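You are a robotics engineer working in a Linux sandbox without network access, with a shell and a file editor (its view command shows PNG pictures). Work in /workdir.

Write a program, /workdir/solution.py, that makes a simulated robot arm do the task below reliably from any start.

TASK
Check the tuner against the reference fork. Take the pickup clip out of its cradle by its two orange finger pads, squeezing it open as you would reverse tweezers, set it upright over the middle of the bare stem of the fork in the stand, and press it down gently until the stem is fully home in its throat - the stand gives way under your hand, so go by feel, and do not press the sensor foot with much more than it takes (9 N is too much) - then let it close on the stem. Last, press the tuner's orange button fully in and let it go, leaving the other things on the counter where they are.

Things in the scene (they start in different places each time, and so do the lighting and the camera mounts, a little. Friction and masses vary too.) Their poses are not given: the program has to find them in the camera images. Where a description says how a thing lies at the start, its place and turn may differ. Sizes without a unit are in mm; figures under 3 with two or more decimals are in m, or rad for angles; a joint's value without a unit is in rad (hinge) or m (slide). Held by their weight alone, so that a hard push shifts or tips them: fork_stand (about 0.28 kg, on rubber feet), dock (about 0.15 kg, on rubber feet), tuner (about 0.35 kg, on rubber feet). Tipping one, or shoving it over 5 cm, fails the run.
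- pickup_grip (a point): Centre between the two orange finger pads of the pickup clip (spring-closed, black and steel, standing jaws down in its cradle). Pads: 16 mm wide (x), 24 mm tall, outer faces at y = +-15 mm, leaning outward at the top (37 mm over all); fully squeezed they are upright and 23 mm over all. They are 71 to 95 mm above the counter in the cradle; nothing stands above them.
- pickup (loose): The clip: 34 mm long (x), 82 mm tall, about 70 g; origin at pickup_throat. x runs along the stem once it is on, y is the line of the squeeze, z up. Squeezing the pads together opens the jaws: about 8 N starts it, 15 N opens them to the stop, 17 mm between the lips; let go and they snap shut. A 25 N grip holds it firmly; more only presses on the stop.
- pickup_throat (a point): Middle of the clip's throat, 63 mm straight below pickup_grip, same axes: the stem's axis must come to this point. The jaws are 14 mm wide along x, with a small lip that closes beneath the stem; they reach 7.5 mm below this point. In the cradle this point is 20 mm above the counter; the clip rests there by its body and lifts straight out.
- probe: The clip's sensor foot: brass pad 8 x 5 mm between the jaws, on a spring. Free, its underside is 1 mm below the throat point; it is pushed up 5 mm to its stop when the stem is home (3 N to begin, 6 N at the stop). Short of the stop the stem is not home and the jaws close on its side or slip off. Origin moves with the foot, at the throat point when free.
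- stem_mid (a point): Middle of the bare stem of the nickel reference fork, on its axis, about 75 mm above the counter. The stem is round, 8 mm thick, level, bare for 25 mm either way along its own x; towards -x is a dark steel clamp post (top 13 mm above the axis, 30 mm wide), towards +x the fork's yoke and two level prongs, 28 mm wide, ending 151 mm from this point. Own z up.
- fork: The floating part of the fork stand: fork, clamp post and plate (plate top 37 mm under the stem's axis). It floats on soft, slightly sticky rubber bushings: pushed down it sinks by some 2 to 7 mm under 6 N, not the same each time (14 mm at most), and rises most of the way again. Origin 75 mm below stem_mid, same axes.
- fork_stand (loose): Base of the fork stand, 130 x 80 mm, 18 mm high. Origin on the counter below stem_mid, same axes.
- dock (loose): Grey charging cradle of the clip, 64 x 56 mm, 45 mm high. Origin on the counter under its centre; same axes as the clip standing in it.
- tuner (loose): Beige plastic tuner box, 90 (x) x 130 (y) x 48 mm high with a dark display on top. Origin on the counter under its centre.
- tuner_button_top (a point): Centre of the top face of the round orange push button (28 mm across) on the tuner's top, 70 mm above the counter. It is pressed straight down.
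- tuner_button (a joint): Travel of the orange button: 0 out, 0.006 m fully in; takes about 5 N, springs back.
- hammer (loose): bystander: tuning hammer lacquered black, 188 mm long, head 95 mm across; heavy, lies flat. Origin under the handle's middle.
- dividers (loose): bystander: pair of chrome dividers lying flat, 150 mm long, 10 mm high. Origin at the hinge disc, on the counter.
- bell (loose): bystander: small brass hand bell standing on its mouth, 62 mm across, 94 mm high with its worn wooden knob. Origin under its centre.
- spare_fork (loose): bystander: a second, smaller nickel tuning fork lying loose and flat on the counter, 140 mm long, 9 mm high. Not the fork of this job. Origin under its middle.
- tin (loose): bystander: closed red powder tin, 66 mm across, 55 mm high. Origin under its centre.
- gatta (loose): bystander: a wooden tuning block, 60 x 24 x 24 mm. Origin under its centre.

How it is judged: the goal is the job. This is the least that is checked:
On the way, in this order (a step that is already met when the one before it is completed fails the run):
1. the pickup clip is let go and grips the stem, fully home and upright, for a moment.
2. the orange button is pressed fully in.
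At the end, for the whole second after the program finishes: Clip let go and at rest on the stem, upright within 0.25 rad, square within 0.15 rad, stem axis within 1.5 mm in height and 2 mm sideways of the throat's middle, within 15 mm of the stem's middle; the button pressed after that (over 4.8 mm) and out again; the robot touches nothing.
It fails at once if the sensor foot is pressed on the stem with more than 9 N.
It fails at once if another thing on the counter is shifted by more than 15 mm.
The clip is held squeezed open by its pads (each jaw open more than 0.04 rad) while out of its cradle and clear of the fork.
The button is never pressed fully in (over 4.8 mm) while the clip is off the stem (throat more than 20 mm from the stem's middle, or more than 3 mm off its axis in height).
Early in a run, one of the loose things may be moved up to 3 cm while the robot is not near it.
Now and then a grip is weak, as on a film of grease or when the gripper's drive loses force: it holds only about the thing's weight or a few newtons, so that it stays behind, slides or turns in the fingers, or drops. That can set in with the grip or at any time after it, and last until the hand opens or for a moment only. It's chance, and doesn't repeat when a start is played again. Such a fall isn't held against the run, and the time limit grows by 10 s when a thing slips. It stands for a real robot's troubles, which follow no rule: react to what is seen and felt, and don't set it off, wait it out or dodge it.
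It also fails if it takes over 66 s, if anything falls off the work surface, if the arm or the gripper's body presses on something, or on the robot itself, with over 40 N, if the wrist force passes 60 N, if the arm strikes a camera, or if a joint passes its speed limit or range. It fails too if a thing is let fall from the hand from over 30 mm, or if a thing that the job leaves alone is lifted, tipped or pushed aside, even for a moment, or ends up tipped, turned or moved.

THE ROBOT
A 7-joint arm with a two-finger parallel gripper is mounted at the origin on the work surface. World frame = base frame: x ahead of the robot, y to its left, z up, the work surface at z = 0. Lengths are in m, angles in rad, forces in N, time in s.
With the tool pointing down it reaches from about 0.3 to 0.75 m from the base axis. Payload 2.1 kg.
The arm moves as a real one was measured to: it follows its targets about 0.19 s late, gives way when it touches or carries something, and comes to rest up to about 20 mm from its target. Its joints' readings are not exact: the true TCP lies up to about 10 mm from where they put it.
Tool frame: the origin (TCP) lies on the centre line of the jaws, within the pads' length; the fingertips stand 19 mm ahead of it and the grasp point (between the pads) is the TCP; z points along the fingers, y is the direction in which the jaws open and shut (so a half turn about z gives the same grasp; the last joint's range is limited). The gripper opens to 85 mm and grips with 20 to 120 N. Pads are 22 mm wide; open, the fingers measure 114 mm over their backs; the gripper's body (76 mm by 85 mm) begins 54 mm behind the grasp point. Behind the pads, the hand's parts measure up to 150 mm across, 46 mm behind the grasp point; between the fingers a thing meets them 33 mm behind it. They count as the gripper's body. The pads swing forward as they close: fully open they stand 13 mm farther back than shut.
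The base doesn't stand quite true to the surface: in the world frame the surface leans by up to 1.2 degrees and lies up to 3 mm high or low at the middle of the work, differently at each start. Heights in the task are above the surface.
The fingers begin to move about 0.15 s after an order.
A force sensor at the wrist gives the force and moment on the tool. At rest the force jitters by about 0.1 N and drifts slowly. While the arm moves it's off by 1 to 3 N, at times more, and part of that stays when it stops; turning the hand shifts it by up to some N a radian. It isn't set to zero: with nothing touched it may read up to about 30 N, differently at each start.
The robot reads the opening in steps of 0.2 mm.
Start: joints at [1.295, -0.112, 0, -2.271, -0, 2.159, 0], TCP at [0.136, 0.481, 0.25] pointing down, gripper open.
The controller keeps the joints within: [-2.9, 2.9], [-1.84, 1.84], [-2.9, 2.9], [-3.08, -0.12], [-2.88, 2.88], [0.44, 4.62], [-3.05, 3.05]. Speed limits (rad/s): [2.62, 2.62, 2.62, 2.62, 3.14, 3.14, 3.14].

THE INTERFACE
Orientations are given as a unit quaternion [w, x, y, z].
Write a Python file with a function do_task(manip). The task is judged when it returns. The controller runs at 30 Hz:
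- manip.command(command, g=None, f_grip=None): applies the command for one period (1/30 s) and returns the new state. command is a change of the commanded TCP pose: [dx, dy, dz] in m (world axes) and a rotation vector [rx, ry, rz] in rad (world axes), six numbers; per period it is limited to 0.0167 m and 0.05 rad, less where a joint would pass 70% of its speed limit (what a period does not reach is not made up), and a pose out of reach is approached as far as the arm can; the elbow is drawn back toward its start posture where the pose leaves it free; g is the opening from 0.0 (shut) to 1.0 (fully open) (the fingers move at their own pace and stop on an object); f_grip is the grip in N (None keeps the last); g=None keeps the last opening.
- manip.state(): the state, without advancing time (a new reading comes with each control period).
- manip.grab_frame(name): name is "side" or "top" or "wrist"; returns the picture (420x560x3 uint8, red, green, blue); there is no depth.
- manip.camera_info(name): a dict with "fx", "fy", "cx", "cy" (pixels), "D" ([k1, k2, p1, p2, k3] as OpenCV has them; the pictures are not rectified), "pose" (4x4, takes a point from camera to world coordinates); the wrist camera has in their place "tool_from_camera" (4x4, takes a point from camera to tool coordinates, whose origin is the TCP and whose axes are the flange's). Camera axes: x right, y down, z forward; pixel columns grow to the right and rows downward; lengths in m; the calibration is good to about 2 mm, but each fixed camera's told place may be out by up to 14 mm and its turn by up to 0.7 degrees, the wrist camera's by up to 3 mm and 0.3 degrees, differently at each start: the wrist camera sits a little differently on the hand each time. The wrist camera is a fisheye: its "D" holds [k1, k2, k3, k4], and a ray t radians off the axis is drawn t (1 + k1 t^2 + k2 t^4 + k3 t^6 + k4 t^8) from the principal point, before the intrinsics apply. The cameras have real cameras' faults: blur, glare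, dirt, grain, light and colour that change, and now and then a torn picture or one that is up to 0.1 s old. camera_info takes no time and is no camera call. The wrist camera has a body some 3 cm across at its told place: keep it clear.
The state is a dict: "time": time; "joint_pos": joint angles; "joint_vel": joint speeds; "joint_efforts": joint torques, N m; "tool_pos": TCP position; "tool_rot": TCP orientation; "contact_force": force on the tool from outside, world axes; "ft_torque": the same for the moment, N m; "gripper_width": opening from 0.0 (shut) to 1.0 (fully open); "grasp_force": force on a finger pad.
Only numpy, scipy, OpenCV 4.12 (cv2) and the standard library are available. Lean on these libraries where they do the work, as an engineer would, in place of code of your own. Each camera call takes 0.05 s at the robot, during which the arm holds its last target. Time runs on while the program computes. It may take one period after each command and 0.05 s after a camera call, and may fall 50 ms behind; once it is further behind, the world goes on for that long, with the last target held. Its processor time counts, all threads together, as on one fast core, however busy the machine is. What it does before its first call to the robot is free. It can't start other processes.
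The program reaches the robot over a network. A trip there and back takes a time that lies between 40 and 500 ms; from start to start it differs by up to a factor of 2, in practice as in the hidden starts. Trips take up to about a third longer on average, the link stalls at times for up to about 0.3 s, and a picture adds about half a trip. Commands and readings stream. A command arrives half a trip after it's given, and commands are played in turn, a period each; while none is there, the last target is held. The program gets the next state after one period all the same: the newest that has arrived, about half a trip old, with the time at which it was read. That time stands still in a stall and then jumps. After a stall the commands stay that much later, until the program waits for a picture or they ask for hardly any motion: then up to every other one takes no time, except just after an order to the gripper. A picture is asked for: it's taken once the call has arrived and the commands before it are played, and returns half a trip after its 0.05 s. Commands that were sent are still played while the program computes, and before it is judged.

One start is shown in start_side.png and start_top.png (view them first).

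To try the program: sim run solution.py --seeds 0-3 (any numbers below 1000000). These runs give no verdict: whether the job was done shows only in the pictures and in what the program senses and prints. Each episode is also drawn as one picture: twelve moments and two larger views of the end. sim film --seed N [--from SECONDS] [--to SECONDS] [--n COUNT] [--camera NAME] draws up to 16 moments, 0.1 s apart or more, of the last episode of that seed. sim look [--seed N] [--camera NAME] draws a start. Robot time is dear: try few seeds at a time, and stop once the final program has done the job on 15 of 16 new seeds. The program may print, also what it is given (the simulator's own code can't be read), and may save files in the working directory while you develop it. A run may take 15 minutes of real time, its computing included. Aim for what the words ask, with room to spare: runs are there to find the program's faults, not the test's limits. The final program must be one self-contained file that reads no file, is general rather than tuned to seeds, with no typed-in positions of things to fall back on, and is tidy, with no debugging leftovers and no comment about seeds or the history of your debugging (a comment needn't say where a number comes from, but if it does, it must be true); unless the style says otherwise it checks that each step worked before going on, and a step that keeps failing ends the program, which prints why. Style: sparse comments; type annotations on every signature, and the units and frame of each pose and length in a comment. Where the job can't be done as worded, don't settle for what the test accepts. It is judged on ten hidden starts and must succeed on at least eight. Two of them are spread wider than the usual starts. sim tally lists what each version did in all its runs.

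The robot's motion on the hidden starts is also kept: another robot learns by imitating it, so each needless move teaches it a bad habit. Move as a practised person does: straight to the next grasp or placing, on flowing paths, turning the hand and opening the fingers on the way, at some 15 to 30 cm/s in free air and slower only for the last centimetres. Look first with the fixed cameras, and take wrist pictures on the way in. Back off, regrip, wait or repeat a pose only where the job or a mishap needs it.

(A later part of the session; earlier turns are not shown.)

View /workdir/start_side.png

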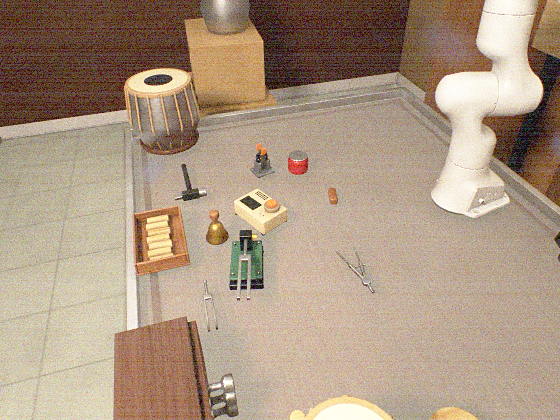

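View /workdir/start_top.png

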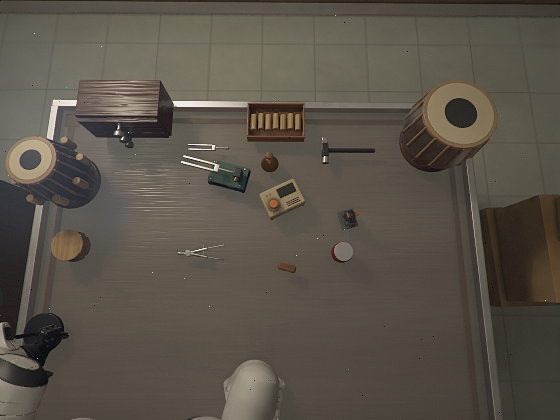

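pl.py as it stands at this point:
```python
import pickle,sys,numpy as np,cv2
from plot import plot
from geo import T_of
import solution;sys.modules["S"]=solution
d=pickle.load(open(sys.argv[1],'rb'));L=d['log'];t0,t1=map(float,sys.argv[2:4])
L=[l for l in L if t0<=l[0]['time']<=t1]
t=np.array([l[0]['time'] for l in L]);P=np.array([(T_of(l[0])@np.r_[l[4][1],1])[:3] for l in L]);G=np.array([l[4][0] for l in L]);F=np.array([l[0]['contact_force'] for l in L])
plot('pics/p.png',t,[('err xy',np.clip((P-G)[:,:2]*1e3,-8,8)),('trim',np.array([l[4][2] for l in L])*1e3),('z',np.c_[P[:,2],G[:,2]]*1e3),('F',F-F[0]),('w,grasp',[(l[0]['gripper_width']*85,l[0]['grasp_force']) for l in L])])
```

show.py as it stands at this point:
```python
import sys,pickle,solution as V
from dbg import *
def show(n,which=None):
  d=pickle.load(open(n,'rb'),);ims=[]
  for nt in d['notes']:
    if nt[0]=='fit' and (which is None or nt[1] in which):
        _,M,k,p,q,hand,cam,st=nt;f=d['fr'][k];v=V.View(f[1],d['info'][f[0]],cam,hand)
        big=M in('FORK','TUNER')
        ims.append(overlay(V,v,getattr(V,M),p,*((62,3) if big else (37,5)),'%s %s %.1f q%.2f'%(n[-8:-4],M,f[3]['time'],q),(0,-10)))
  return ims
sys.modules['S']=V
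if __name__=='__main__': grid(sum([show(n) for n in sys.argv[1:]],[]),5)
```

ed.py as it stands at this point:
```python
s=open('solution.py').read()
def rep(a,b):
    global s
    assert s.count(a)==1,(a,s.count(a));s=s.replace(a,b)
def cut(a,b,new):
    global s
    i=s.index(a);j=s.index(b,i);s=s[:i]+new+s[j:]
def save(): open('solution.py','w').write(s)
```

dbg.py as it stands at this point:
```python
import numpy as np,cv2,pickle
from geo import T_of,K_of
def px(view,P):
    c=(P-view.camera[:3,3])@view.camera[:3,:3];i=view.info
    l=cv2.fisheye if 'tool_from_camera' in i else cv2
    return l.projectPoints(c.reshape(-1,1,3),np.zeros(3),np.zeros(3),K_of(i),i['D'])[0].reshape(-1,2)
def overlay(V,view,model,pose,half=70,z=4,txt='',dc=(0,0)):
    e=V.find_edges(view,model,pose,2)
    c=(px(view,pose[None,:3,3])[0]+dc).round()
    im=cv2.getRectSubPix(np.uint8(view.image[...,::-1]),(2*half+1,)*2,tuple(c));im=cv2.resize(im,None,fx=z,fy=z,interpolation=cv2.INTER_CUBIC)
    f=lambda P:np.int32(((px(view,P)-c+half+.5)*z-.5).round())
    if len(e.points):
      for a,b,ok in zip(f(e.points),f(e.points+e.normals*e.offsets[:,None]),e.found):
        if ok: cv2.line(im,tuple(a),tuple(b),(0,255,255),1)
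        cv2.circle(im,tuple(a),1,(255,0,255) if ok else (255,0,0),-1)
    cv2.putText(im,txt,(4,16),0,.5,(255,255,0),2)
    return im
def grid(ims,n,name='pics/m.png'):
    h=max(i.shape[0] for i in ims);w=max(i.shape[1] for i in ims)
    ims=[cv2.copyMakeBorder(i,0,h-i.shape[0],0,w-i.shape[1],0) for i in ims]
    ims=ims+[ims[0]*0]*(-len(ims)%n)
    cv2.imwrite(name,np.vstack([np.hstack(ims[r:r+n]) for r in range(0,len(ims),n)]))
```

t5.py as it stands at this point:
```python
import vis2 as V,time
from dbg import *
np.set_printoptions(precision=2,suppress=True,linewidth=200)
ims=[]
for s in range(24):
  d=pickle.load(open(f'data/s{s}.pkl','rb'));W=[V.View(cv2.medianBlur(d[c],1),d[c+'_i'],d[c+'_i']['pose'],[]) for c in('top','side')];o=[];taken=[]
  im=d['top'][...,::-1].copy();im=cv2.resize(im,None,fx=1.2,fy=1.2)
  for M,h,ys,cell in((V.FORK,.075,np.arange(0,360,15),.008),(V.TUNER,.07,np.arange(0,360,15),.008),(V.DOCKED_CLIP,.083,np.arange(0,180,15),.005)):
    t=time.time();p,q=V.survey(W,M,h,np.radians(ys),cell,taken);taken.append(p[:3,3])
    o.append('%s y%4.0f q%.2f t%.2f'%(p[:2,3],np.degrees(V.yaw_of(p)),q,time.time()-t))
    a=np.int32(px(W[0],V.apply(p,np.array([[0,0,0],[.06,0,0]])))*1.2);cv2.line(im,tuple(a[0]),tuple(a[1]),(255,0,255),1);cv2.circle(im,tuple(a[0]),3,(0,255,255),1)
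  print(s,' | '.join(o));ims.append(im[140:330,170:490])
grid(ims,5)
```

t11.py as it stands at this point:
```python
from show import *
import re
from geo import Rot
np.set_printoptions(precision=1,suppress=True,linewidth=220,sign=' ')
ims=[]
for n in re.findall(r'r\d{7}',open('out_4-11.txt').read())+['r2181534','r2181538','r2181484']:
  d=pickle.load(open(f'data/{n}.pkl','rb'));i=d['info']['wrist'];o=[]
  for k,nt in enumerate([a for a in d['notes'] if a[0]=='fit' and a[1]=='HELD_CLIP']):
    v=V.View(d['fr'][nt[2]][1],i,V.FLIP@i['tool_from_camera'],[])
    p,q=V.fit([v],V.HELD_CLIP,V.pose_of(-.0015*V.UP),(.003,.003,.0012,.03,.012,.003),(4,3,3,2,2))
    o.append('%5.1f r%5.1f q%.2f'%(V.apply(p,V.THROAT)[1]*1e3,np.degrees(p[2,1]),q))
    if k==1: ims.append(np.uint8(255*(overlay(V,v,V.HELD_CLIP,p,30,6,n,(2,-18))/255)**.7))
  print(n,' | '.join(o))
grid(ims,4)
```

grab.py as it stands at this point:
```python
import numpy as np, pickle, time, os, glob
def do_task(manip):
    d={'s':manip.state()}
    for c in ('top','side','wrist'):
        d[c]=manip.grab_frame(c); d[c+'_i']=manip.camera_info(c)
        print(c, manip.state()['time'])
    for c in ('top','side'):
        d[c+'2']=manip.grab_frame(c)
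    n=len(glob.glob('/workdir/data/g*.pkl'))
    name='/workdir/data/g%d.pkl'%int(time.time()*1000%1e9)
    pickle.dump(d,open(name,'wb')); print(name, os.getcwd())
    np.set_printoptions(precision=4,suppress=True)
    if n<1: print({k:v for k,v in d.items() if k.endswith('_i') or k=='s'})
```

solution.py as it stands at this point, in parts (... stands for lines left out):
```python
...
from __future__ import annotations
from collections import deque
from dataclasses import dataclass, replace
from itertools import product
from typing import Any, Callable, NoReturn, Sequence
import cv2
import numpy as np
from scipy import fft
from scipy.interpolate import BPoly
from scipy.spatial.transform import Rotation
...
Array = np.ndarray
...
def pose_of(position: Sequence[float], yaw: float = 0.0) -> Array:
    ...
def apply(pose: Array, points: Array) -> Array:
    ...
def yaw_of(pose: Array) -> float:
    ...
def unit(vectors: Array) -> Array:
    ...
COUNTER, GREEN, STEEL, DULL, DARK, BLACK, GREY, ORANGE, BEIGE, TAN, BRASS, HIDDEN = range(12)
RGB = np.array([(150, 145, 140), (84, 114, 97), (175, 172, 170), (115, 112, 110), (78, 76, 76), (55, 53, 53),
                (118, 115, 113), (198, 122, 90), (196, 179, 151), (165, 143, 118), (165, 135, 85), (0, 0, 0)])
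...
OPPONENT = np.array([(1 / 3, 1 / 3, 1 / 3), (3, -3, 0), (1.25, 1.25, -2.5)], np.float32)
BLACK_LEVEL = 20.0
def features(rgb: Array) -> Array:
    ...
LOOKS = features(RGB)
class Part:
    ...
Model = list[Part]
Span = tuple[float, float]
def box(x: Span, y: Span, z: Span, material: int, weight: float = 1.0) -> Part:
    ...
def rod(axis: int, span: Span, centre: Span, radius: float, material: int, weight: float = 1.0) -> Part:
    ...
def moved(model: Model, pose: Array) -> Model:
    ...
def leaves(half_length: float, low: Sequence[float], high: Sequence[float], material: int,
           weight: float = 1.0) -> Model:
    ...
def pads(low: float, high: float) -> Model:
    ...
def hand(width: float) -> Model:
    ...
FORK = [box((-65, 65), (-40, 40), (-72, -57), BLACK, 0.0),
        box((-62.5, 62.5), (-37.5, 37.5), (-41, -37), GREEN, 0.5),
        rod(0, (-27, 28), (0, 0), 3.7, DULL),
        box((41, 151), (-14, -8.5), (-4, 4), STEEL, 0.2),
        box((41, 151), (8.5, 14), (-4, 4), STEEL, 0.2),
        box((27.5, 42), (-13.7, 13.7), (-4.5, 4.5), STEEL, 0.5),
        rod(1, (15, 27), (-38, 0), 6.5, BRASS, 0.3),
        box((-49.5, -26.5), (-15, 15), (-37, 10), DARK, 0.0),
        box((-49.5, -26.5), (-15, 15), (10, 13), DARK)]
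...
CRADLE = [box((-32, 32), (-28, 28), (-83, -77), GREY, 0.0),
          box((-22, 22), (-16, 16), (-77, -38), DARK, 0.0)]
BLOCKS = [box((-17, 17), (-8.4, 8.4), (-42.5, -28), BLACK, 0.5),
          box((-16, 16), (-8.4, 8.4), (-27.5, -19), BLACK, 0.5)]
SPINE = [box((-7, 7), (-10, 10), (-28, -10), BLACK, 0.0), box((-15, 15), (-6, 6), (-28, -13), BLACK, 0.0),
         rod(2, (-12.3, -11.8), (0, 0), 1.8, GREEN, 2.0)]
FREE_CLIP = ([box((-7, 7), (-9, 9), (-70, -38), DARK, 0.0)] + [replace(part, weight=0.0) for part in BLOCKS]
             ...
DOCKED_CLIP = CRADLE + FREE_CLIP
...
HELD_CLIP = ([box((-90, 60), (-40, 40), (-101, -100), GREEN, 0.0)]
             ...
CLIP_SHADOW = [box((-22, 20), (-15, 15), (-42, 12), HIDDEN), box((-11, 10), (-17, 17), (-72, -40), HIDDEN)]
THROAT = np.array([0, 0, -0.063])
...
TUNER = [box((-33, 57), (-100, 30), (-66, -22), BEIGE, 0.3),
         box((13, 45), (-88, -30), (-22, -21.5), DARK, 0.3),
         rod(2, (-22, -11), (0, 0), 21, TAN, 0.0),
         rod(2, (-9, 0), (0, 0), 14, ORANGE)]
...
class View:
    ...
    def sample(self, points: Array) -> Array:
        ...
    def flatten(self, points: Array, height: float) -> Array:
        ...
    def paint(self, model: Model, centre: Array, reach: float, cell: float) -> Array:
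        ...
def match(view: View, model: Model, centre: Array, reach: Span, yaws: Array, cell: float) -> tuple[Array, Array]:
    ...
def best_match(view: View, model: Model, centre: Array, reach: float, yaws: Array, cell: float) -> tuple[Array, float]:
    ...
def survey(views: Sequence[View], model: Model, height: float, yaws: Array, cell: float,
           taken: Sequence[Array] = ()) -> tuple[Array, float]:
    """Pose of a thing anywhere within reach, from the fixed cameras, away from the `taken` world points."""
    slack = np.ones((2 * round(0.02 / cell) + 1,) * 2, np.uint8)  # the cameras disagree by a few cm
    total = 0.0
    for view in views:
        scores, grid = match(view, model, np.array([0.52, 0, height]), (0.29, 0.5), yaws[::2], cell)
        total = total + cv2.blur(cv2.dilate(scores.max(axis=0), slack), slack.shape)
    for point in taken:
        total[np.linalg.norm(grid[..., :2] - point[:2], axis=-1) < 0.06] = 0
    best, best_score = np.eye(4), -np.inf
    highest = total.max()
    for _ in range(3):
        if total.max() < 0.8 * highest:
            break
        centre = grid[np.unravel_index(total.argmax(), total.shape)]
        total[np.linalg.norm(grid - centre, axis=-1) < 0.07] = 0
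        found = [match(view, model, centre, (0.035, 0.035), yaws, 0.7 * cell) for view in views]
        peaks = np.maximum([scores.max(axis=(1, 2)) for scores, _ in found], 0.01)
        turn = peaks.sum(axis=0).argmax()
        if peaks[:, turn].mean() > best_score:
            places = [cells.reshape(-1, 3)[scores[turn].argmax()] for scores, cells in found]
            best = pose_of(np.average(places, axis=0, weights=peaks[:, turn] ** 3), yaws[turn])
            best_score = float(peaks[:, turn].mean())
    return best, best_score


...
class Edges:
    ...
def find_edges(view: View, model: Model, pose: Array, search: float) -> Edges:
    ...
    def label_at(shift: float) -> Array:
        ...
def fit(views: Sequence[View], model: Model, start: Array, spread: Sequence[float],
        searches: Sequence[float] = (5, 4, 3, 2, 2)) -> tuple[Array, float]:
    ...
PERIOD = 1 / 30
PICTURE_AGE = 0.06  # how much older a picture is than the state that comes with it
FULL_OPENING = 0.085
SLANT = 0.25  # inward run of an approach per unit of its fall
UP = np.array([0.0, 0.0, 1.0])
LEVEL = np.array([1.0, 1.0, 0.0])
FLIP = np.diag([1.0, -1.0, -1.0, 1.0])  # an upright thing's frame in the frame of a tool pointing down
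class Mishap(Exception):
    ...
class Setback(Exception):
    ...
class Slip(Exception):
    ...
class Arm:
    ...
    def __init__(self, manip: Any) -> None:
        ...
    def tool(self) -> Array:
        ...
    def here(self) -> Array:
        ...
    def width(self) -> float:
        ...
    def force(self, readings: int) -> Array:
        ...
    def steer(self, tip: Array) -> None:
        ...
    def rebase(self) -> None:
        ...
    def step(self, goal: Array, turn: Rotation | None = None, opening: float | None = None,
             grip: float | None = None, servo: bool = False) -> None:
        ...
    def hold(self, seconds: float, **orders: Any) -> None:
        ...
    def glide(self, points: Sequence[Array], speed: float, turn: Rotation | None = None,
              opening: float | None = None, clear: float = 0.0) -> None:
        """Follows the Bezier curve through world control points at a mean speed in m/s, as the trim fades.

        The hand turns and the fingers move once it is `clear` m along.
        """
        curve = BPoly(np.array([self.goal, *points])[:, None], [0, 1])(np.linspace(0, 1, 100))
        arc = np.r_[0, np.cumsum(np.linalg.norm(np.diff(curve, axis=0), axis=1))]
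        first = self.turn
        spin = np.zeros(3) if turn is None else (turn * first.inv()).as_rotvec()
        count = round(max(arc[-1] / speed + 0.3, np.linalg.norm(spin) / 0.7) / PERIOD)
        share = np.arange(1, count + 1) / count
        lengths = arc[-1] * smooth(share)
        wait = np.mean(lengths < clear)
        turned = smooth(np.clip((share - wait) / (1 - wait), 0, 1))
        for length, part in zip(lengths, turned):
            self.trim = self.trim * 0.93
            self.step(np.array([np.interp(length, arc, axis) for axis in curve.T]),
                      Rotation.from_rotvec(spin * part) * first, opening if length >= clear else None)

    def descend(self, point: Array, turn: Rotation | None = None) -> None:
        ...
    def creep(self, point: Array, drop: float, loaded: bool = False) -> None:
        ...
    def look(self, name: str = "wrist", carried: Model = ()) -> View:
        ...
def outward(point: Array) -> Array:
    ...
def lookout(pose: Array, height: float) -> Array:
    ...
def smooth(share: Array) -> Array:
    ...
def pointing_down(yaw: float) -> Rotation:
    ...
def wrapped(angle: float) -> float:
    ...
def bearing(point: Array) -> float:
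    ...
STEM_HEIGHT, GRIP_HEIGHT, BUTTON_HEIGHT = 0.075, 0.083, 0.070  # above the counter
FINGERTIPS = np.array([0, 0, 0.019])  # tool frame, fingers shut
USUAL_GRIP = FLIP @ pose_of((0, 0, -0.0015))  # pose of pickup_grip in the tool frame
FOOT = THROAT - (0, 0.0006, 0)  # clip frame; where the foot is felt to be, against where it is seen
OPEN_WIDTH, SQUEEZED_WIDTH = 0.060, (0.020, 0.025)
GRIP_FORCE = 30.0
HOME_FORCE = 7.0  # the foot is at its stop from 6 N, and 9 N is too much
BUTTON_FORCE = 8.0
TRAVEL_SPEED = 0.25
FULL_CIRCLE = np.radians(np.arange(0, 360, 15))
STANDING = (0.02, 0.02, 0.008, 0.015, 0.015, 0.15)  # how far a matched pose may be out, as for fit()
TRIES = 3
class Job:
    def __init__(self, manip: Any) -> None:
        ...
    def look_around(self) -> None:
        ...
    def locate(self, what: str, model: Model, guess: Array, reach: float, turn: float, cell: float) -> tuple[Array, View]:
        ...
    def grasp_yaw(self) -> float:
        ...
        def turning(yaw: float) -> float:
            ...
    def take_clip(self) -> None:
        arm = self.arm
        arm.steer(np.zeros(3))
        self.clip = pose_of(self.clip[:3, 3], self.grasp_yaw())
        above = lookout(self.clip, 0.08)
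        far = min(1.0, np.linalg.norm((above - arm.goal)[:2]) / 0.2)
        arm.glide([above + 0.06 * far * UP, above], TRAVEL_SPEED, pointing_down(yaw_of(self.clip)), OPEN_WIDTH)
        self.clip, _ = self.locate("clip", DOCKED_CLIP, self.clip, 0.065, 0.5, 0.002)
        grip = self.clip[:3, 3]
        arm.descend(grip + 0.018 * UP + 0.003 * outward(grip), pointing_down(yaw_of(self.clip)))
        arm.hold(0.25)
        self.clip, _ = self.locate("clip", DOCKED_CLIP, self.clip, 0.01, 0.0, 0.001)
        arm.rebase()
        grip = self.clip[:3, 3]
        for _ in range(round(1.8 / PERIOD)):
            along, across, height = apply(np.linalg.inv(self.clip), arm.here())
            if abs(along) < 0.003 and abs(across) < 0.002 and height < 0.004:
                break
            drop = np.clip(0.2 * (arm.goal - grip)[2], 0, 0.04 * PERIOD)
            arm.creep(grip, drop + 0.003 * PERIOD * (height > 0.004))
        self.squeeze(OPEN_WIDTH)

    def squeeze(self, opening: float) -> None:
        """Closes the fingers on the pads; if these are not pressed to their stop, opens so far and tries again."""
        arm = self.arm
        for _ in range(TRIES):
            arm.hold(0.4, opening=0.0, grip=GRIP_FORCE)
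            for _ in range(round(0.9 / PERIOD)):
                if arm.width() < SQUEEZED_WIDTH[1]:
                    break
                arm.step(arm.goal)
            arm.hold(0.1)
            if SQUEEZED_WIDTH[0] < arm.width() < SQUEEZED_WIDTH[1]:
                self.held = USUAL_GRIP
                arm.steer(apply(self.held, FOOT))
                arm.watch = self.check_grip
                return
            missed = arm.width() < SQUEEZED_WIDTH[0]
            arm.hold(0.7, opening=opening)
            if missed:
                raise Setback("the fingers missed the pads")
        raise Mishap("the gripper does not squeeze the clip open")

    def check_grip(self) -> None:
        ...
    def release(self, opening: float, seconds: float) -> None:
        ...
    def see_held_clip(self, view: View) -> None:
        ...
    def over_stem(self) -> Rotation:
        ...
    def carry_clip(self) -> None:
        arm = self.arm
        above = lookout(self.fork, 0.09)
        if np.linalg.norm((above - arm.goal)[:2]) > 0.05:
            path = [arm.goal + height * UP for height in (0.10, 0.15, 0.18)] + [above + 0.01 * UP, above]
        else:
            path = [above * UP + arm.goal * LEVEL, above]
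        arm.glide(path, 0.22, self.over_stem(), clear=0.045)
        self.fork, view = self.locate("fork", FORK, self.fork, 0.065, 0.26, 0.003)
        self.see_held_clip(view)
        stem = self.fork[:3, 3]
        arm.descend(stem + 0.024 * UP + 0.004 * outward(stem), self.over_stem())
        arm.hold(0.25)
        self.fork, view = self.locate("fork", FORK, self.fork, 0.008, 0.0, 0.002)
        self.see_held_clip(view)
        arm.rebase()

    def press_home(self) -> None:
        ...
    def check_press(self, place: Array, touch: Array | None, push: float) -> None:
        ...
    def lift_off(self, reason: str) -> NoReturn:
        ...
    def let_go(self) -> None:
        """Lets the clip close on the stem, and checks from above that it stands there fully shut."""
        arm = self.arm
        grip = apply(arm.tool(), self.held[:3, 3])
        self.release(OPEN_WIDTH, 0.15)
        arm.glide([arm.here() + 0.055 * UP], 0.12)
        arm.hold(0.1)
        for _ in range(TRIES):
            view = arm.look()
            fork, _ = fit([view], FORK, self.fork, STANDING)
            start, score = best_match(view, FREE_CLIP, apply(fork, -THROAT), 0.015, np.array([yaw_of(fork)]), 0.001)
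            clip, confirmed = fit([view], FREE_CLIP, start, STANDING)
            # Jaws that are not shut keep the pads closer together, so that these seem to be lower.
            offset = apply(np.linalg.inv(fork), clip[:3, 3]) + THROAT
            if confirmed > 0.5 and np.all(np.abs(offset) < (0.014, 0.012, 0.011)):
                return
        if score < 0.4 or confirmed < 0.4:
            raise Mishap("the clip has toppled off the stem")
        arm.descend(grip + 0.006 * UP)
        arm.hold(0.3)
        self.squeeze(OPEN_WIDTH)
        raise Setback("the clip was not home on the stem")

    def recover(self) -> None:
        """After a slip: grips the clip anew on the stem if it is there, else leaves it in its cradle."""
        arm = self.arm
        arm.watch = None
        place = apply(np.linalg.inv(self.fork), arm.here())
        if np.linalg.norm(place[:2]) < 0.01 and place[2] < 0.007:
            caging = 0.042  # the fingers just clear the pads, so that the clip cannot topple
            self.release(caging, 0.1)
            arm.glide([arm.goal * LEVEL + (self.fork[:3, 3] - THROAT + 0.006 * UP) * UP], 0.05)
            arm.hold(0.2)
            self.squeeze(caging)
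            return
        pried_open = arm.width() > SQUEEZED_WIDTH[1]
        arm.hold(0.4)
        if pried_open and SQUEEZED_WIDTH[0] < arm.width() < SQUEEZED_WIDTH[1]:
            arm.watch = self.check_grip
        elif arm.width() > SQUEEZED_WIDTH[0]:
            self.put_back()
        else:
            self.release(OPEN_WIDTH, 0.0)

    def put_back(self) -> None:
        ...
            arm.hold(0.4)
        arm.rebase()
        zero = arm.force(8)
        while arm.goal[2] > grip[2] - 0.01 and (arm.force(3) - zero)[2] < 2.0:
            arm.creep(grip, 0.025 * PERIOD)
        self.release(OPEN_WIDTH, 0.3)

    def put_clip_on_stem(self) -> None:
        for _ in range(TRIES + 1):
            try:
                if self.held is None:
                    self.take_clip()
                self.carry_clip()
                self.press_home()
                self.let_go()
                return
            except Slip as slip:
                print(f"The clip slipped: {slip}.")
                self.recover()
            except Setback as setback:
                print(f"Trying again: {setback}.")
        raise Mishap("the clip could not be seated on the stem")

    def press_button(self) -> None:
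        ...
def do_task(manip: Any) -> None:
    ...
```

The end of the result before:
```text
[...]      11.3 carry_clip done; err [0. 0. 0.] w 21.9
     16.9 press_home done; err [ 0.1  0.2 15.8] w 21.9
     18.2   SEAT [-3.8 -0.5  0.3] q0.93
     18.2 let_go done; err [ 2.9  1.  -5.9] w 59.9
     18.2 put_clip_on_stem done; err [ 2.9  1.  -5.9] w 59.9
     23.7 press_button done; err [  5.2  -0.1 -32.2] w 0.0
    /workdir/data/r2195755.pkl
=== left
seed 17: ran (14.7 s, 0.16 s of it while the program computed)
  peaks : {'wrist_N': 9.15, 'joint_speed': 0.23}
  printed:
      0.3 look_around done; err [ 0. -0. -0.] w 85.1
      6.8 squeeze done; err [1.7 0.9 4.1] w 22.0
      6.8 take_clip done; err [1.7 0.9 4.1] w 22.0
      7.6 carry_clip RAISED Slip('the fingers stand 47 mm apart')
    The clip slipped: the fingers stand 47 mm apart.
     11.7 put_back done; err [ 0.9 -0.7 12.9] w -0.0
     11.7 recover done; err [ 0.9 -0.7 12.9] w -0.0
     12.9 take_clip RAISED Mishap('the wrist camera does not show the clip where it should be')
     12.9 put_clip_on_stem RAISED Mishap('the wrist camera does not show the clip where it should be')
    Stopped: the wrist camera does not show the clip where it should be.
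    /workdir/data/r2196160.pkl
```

```bash
cd /workdir; python3 pl.py data/r2192360.pkl 6 21; grep held of_high.txt; python3 - <<'E'
from show import *
import glob
np.set_printoptions(precision=1,suppress=True)
for n in sorted(glob.glob('data/r21[7-9]*.pkl')):
    N=[a for a in pickle.load(open(n,'rb'))['notes'] if a[0]=='fit']
    for i,a in enumerate(N):
        if a[1]=='FREE_CLIP': print(n[-11:-4],(V.apply(np.linalg.inv(N[i-1][3]),a[3][:3,3])+V.THROAT)*1e3,round(a[4],2),end=' | ')
ims=[]
for n,ks in (('r2195755',(2,3,4)),('r2196160',(1,2,3,-1)),('r2194344',(4,)),('r2193047',(2,3,4)),('r2195083',(4,))):
    W=[f for f in pickle.load(open(f'data/{n}.pkl','rb'))['fr'] if f[0]=='wrist']
    for k in ks:
        o=cv2.resize(W[k][1][175:315,180:320,::-1],None,fx=3.3,fy=3.3,interpolation=cv2.INTER_CUBIC);cv2.putText(o,n+' %d'%k,(4,16),0,.6,(255,255,0),2);ims.append(o)
grid(ims,4)
E
```

View /workdir/pics/m.png

View /workdir/pics/p.png

```text
      9.5   held [-4.3 -1.5  3. ] pitch -0.1 throat [-4.3  2.8 65.9] q0.26
      9.5   held [ 4.3 -1.3  2.1] pitch -8.0 throat [13.1  7.1 64. ] q0.27
      9.5   held [-0.2 -1.5 -0.8] pitch 7.8 throat [-8.7  3.1 61.4] q0.31
      9.5   held [ 0.5 -1.5 -0.1] pitch 8.3 throat [-8.7  3.1 62. ] q0.32
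      9.5   held [ 6.7 -0.5  7.7] pitch -7.8 throat [15.3  8.3 69.5] q0.38
      9.5   held [-5.2 -0.4 13.2] pitch -0.5 throat [-4.7  4.  76.1] q0.65
      9.5   held [-4.9 -0.3 13.8] pitch -0.3 throat [-4.6  4.1 76.7] q0.64
      9.5   held [-3.3 -0.3 13. ] pitch -17.1 throat [15.5  4.2 73. ] q0.50
      9.5   held [-3.9  0.2 15.8] pitch 0.1 throat [-4.   4.1 78.7] q0.65
      9.5   held [-3.7  0.2 16. ] pitch 0.4 throat [-4.1  4.2 78.9] q0.66
      9.5   held [-3.4  1.1 20.7] pitch -8.7 throat [ 6.3  4.3 82.9] q0.63
      9.5   held [-2.5  0.8 18.5] pitch 0.6 throat [-3.2  4.4 81.4] q0.65
      9.5   held [-2.2  0.9 19.1] pitch 0.9 throat [-3.1  4.5 82. ] q0.69
     11.3   held [-7.3 -1.8  3.6] pitch 0.1 throat [-7.4  3.  66.4] q0.38
     11.3   held [ 4.5 -1.1  2.5] pitch -8.3 throat [13.5  7.1 64.3] q0.29
     11.3   held [ 1.2 -0.5  6.9] pitch 6.4 throat [-5.8  3.6 69.4] q0.35
     11.3   held [ 2.4 -0.1  7.6] pitch 7.3 throat [-5.6  3.5 70. ] q0.41
     11.3   held [ 6.9 -0.4  7.3] pitch -7.5 throat [15.2  8.  69.2] q0.33
     11.3   held [-4.6 -0.4 13.1] pitch -0.1 throat [-4.5  3.9 76. ] q0.70
     11.3   held [-4.9 -0.2 14. ] pitch -0.7 throat [-4.1  4.  76.9] q0.81
     11.3   held [-3.4 -0.5 12.3] pitch -17.3 throat [15.7  3.5 72.2] q0.41
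     11.3   held [-4.1  0.1 15.6] pitch -0.2 throat [-3.9  4.2 78.4] q0.81
     11.3   held [-4.   0.1 15.8] pitch -0.2 throat [-3.7  4.2 78.7] q0.81
     11.3   held [-2.9  0.6 17.8] pitch 0.4 throat [-3.3  4.3 80.7] q0.81
     11.3   held [-3.1  0.5 17.5] pitch -0.0 throat [-3.1  4.4 80.4] q0.79
     11.3   held [-3.3  0.4 17.2] pitch 0.0 throat [-3.3  4.4 80. ] q0.80
2173730 [  6.7 -13.2 -24.7] 0.74 | 2173767 [  4.5  -2.7 -26.9] 0.74 | 2173798 [ 1.9 -4.8 -5.4] 0.81 | 2181484 [-5.5 -3.2  1.2] 0.82 | 2181534 [-3.1 -0.1 -1.8] 0.85 | 2181538 [-2.4 -1.6 -0.5] 0.9 | 2183058 [-12.4  -9.4  -8.7] 0.27 | 2183068 [-2.6 17.4 14. ] 0.0 | 2183167 [-2.4 -1.8 -0.1] 0.93 | 2183168 [-0.3 -2.3 -0.6] 0.94 | 2183801 [-4.3 -0.5  0.1] 0.9 | 2183825 [-4.7 -0.1 -1.6] 0.94 | 2183850 [-1.7 -1.8  0.1] 0.93 | 2183870 [-1.9 -1.7 -2.9] 0.84 | 2191087 [-4.1 -2.6  0.5] 0.9 | 2191099 [-4.6 -1.8  0.3] 0.89 | 2191109 [-2.9 -1.3 -0.4] 0.87 | 2191138 [-2.4 -1.1 -0.3] 0.96 | 2191501 [-2.8 -0.8  1.2] 0.91 | 2191529 [-1.9 -2.3 -0.9] 0.9 | 2191536 [-2.8 -2.3 -0.2] 0.81 | 2191600 [-1.8 -2.1 -1.6] 0.88 | 2192360 [-3.2 -1.3 -0.6] 0.8 | 2193047 [-2.2 -1.1  1.4] 0.96 | 2193726 [-1.9 -1.7 -0.5] 0.85 | 2194344 [ 2.1 -3.3 -9.4] 0.86 | 2195083 [-3.1  0.4 -2.1] 0.94 | 2195755 [-4.  -0.8  4. ] 0.93 |
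```

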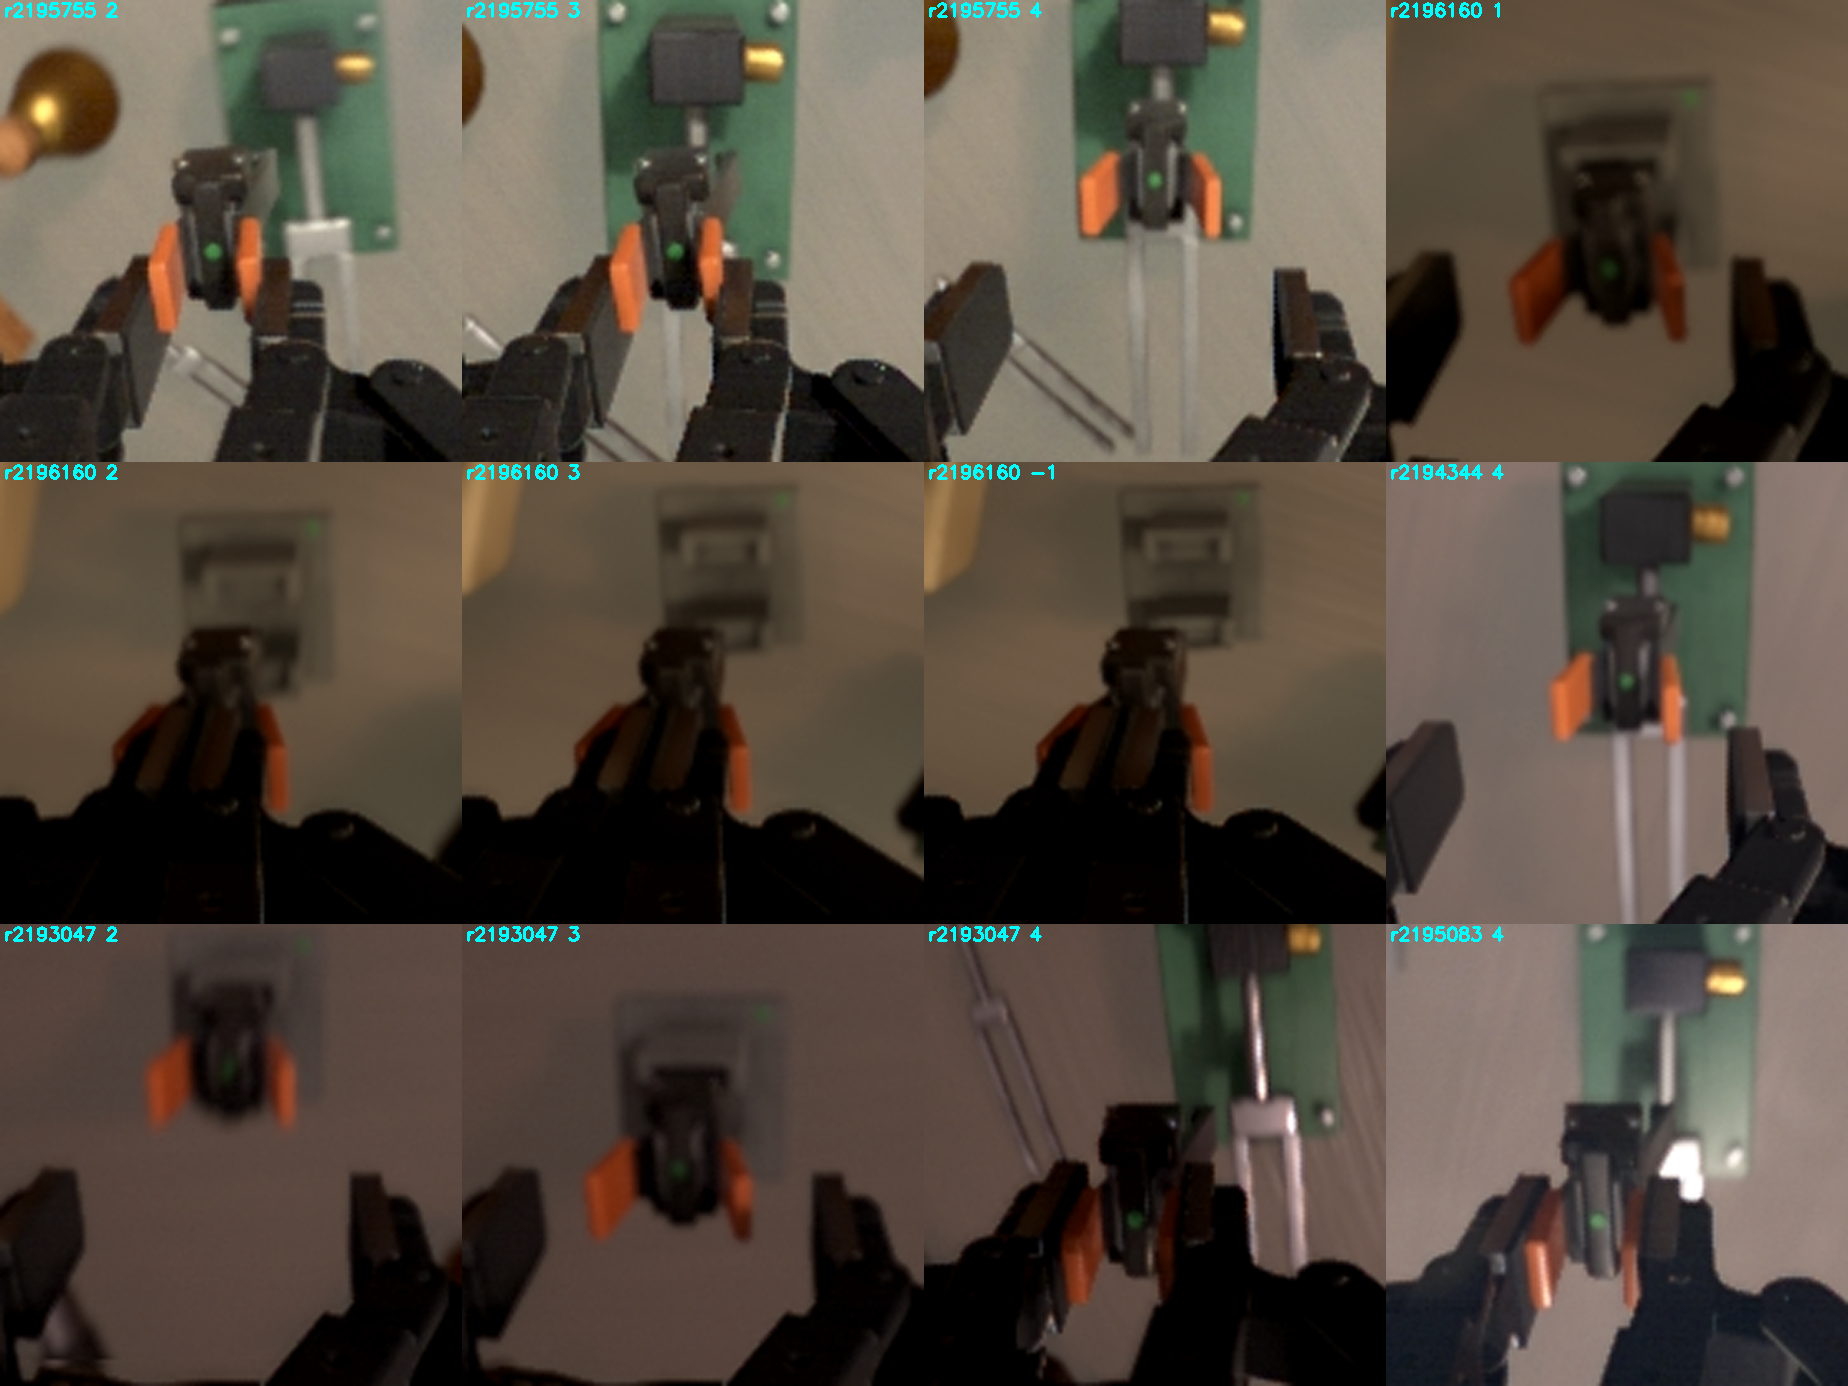

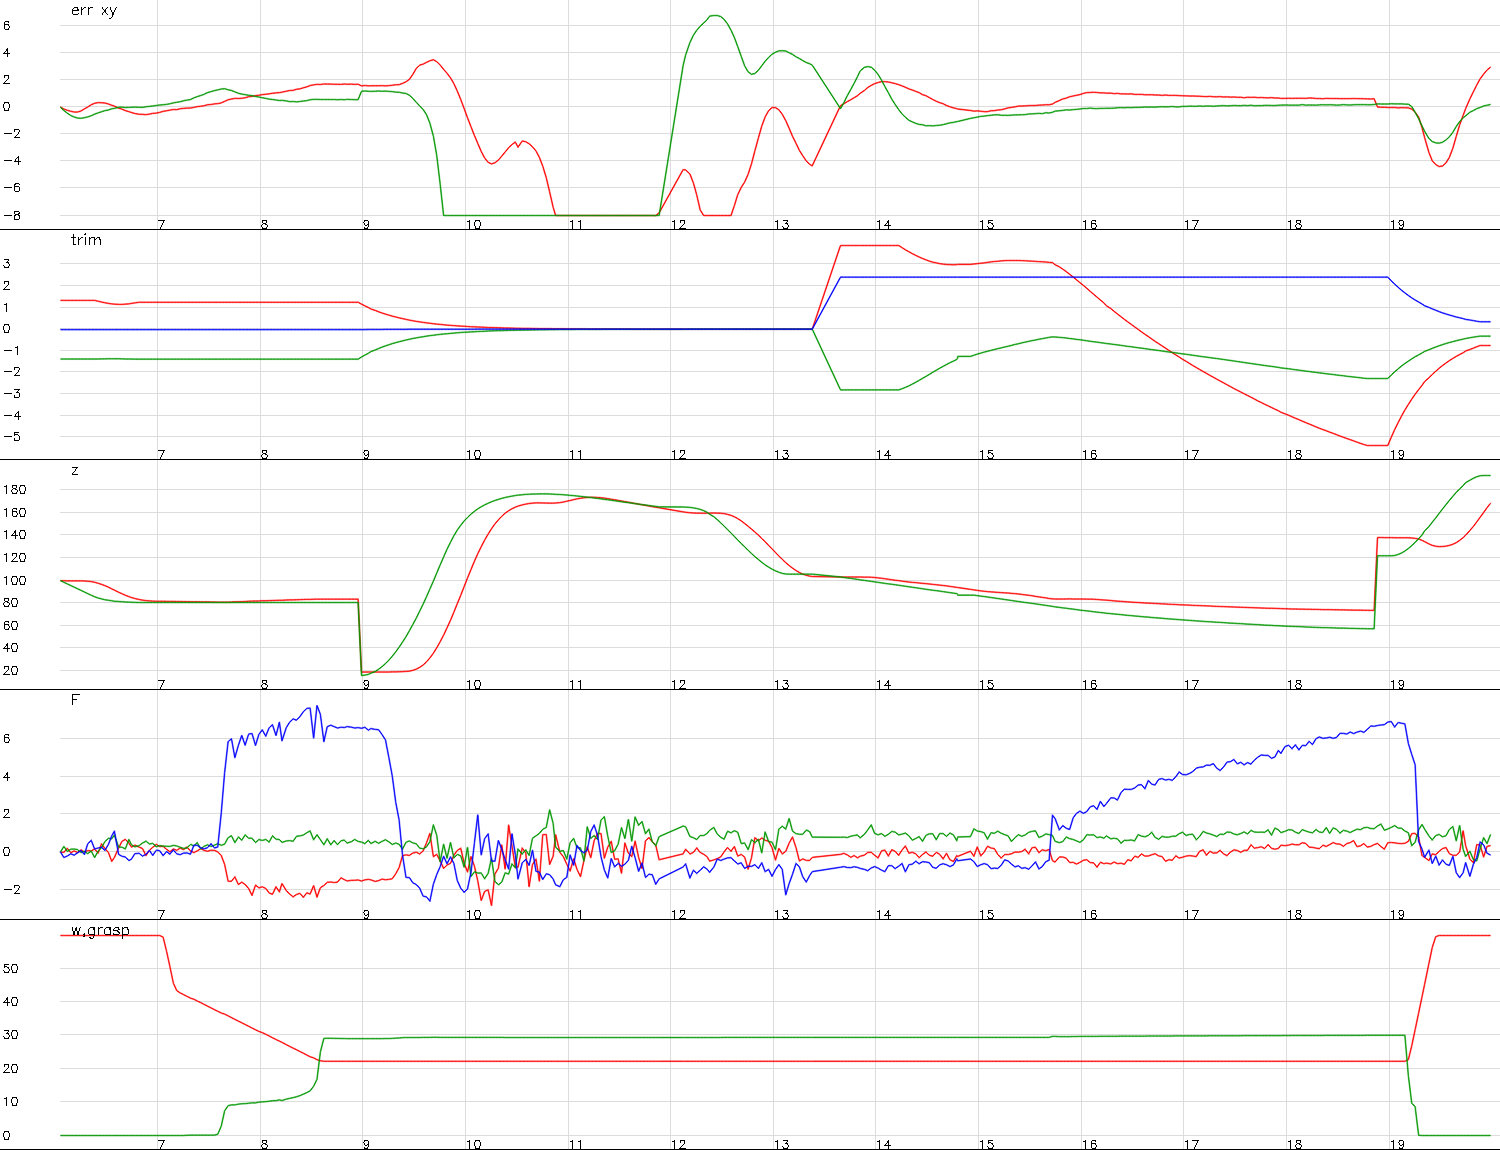

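```bash
cd /workdir; python3 - <<'E'
from ed import *
rep("(0.29, 0.5)","(0.29, 0.55)")
cut("        count = round(max(arc[-1] / speed","        for length, part",'''        share = np.linspace(0, 1, 101)
        wait = np.interp(min(clear / (arc[-1] + 1e-9), 0.5), smooth(share), share)
        count = round(max(arc[-1] / speed + 0.3, np.linalg.norm(spin) / 0.85 / (1 - wait)) / PERIOD)
        share = np.arange(1, count + 1) / count
        lengths = arc[-1] * smooth(share)
        turned = smooth(np.clip((share - wait) / (1 - wait), 0, 1))
''')
rep("opening if length >= clear else None)","opening if part > 0 else None)")
cut("        far = min(1.0","        self.clip, _ = self.locate(\"clip\", DOCKED_CLIP, self.clip, 0.065",'''        path = [above]
        if np.linalg.norm((above - arm.goal)[:2]) > 0.2:
            middle = (arm.goal + above) / 2
            middle += outward(middle) * max(0.0, 0.38 - np.linalg.norm(middle[:2]))  # keeps off the arm's own base
            path = [middle + 0.03 * UP, above + 0.06 * UP, above]
        arm.glide(path, TRAVEL_SPEED, pointing_down(yaw_of(self.clip)), OPEN_WIDTH)
''')
rep('''        self.squeeze(OPEN_WIDTH)

    def squeeze(self, opening: float) -> None:
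        """Closes the fingers on the pads; if these are not pressed to their stop, opens so far and tries again."""''','''        if not self.squeeze(OPEN_WIDTH):
            raise Setback("the fingers missed the pads")

    def squeeze(self, opening: float) -> bool:
        """Closes the fingers and tells whether they hold the pads; a weak grip is opened so far and renewed."""''')
rep('''                arm.watch = self.check_grip
                return
            missed''','''                arm.watch = self.check_grip
                return True
            missed''')
rep('''                raise Setback("the fingers missed the pads")
        raise Mishap("the gripper''','''                return False
        raise Mishap("the gripper''')
cut("        if np.linalg.norm((above - arm.goal)[:2]) > 0.05:","        arm.glide(path, 0.22",'''        if np.linalg.norm((above - arm.goal)[:2]) > 0.05:
            rises = np.maximum(above[2] - arm.goal[2] + np.array([-0.045, 0.005, 0.035]), 0)
            path = [arm.goal + rise * UP for rise in rises] + [above + 0.01 * UP, above]
        else:
            path = [arm.goal * LEVEL + above * UP, above]
''')
rep("if confirmed > 0.5 and np.all(np.abs(offset) < (0.014, 0.012, 0.011)):","if confirmed > 0.5 and np.all(np.abs(offset) < (0.014, 0.012, 0.012)) and offset[2] > -0.0065:")
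rep('''        self.squeeze(OPEN_WIDTH)
        raise Setback("the clip was not home''','''        if not self.squeeze(OPEN_WIDTH):
            raise Mishap("the clip has toppled off the stem")
        raise Setback("the clip was not home''')
cut("            self.squeeze(caging)","    def put_clip_on_stem",'''            if not self.squeeze(caging):
                raise Mishap("the clip has toppled off the stem")
            return
        pried_open = arm.width() > SQUEEZED_WIDTH[1]
        try:
            arm.watch = self.check_not_empty
            arm.hold(0.4)
            if pried_open and arm.width() < SQUEEZED_WIDTH[1]:
                arm.watch = self.check_grip
                return
            self.put_back()
        except Slip:
            if np.linalg.norm((arm.here() - self.clip[:3, 3])[:2]) > 0.06:
                raise Mishap("the clip has fallen on its side, where its pads cannot be gripped") from None
        self.release(OPEN_WIDTH, 0.5)

    def check_not_empty(self) -> None:
        if self.arm.width() < SQUEEZED_WIDTH[0]:
            raise Slip("the fingers are empty")

    def put_back(self) -> None:
        """Lowers the clip into its cradle until that takes its weight."""
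        arm = self.arm
        arm.steer(self.held[:3, 3])
        grip = self.clip[:3, 3]
        if np.linalg.norm((grip - arm.goal)[:2]) > 0.02:
            above = lookout(self.clip, 0.11)
            arm.glide([arm.goal * LEVEL + (grip + 0.18 * UP) * UP, above + 0.03 * UP, above], 0.15,
                      pointing_down(yaw_of(self.clip)), clear=0.02)
        if arm.goal[2] > grip[2] + 0.07:
            arm.descend(grip + 0.05 * UP + 0.002 * outward(grip), pointing_down(yaw_of(self.clip)))
            arm.hold(0.4)
        arm.rebase()
        zero = arm.force(8)
        while arm.goal[2] > grip[2] - 0.01 and (arm.force(3) - zero)[2] < 2.0:
            arm.creep(grip, 0.025 * PERIOD)

''')
rep("the clip has fallen on its side, where its pads cannot be gripped","the clip has dropped away from its cradle, and cannot be picked up lying down")
save()
E
sim run grab.py --seeds 100-131 | grep -c pkl; cat > t5.py <<'E'
import solution as V,time,glob
from dbg import *
np.set_printoptions(precision=2,suppress=True,linewidth=200)
ims=[];Q=[]
for n in sorted(glob.glob('data/g*.pkl'))+['data/s%d.pkl'%k for k in(11,15,16,19)]:
  d=pickle.load(open(n,'rb'));W=[V.View(d[c],d[c+'_i'],d[c+'_i']['pose'],[]) for c in('top','side')];o=[];taken=[]
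  im=d['top'][...,::-1].copy()
  for M,h,ys,cell,c in((V.FORK,.075,V.FULL_CIRCLE,.008,(0,255,255)),(V.TUNER,.07,V.FULL_CIRCLE,.007,(255,0,0)),(V.DOCKED_CLIP,.083,V.FULL_CIRCLE[:12],.005,(0,255,0))):
    p,q=V.survey(W,M,h,ys,cell,taken);taken.append(p[:3,3]);o+=[q,*p[:2,3],np.degrees(V.yaw_of(p))]
    a=np.int32(px(W[0],V.apply(p,np.array([[0,0,0],[.06,0,0]]))));cv2.line(im,tuple(a[0]),tuple(a[1]),(255,0,255),1);cv2.circle(im,tuple(a[0]),4,c,1)
  Q.append(o);ims.append(im[115:305,140:440])
grid(ims,6);print(np.min(Q,0),np.max(Q,0),np.sort(np.array(Q)[:,::4],0)[:4],sep='\n')
E
python3 t5.py
```

View /workdir/pics/m.png

```text
32
Traceback (most recent call last):
  File "/workdir/t5.py", line 6, in <module>
    d=pickle.load(open(n,'rb'));W=[V.View(d[c],d[c+'_i'],d[c+'_i']['pose'],[]) for c in('top','side')];o=[];taken=[]
                                          ~^^^
TypeError: list indices must be integers or slices, not str
```

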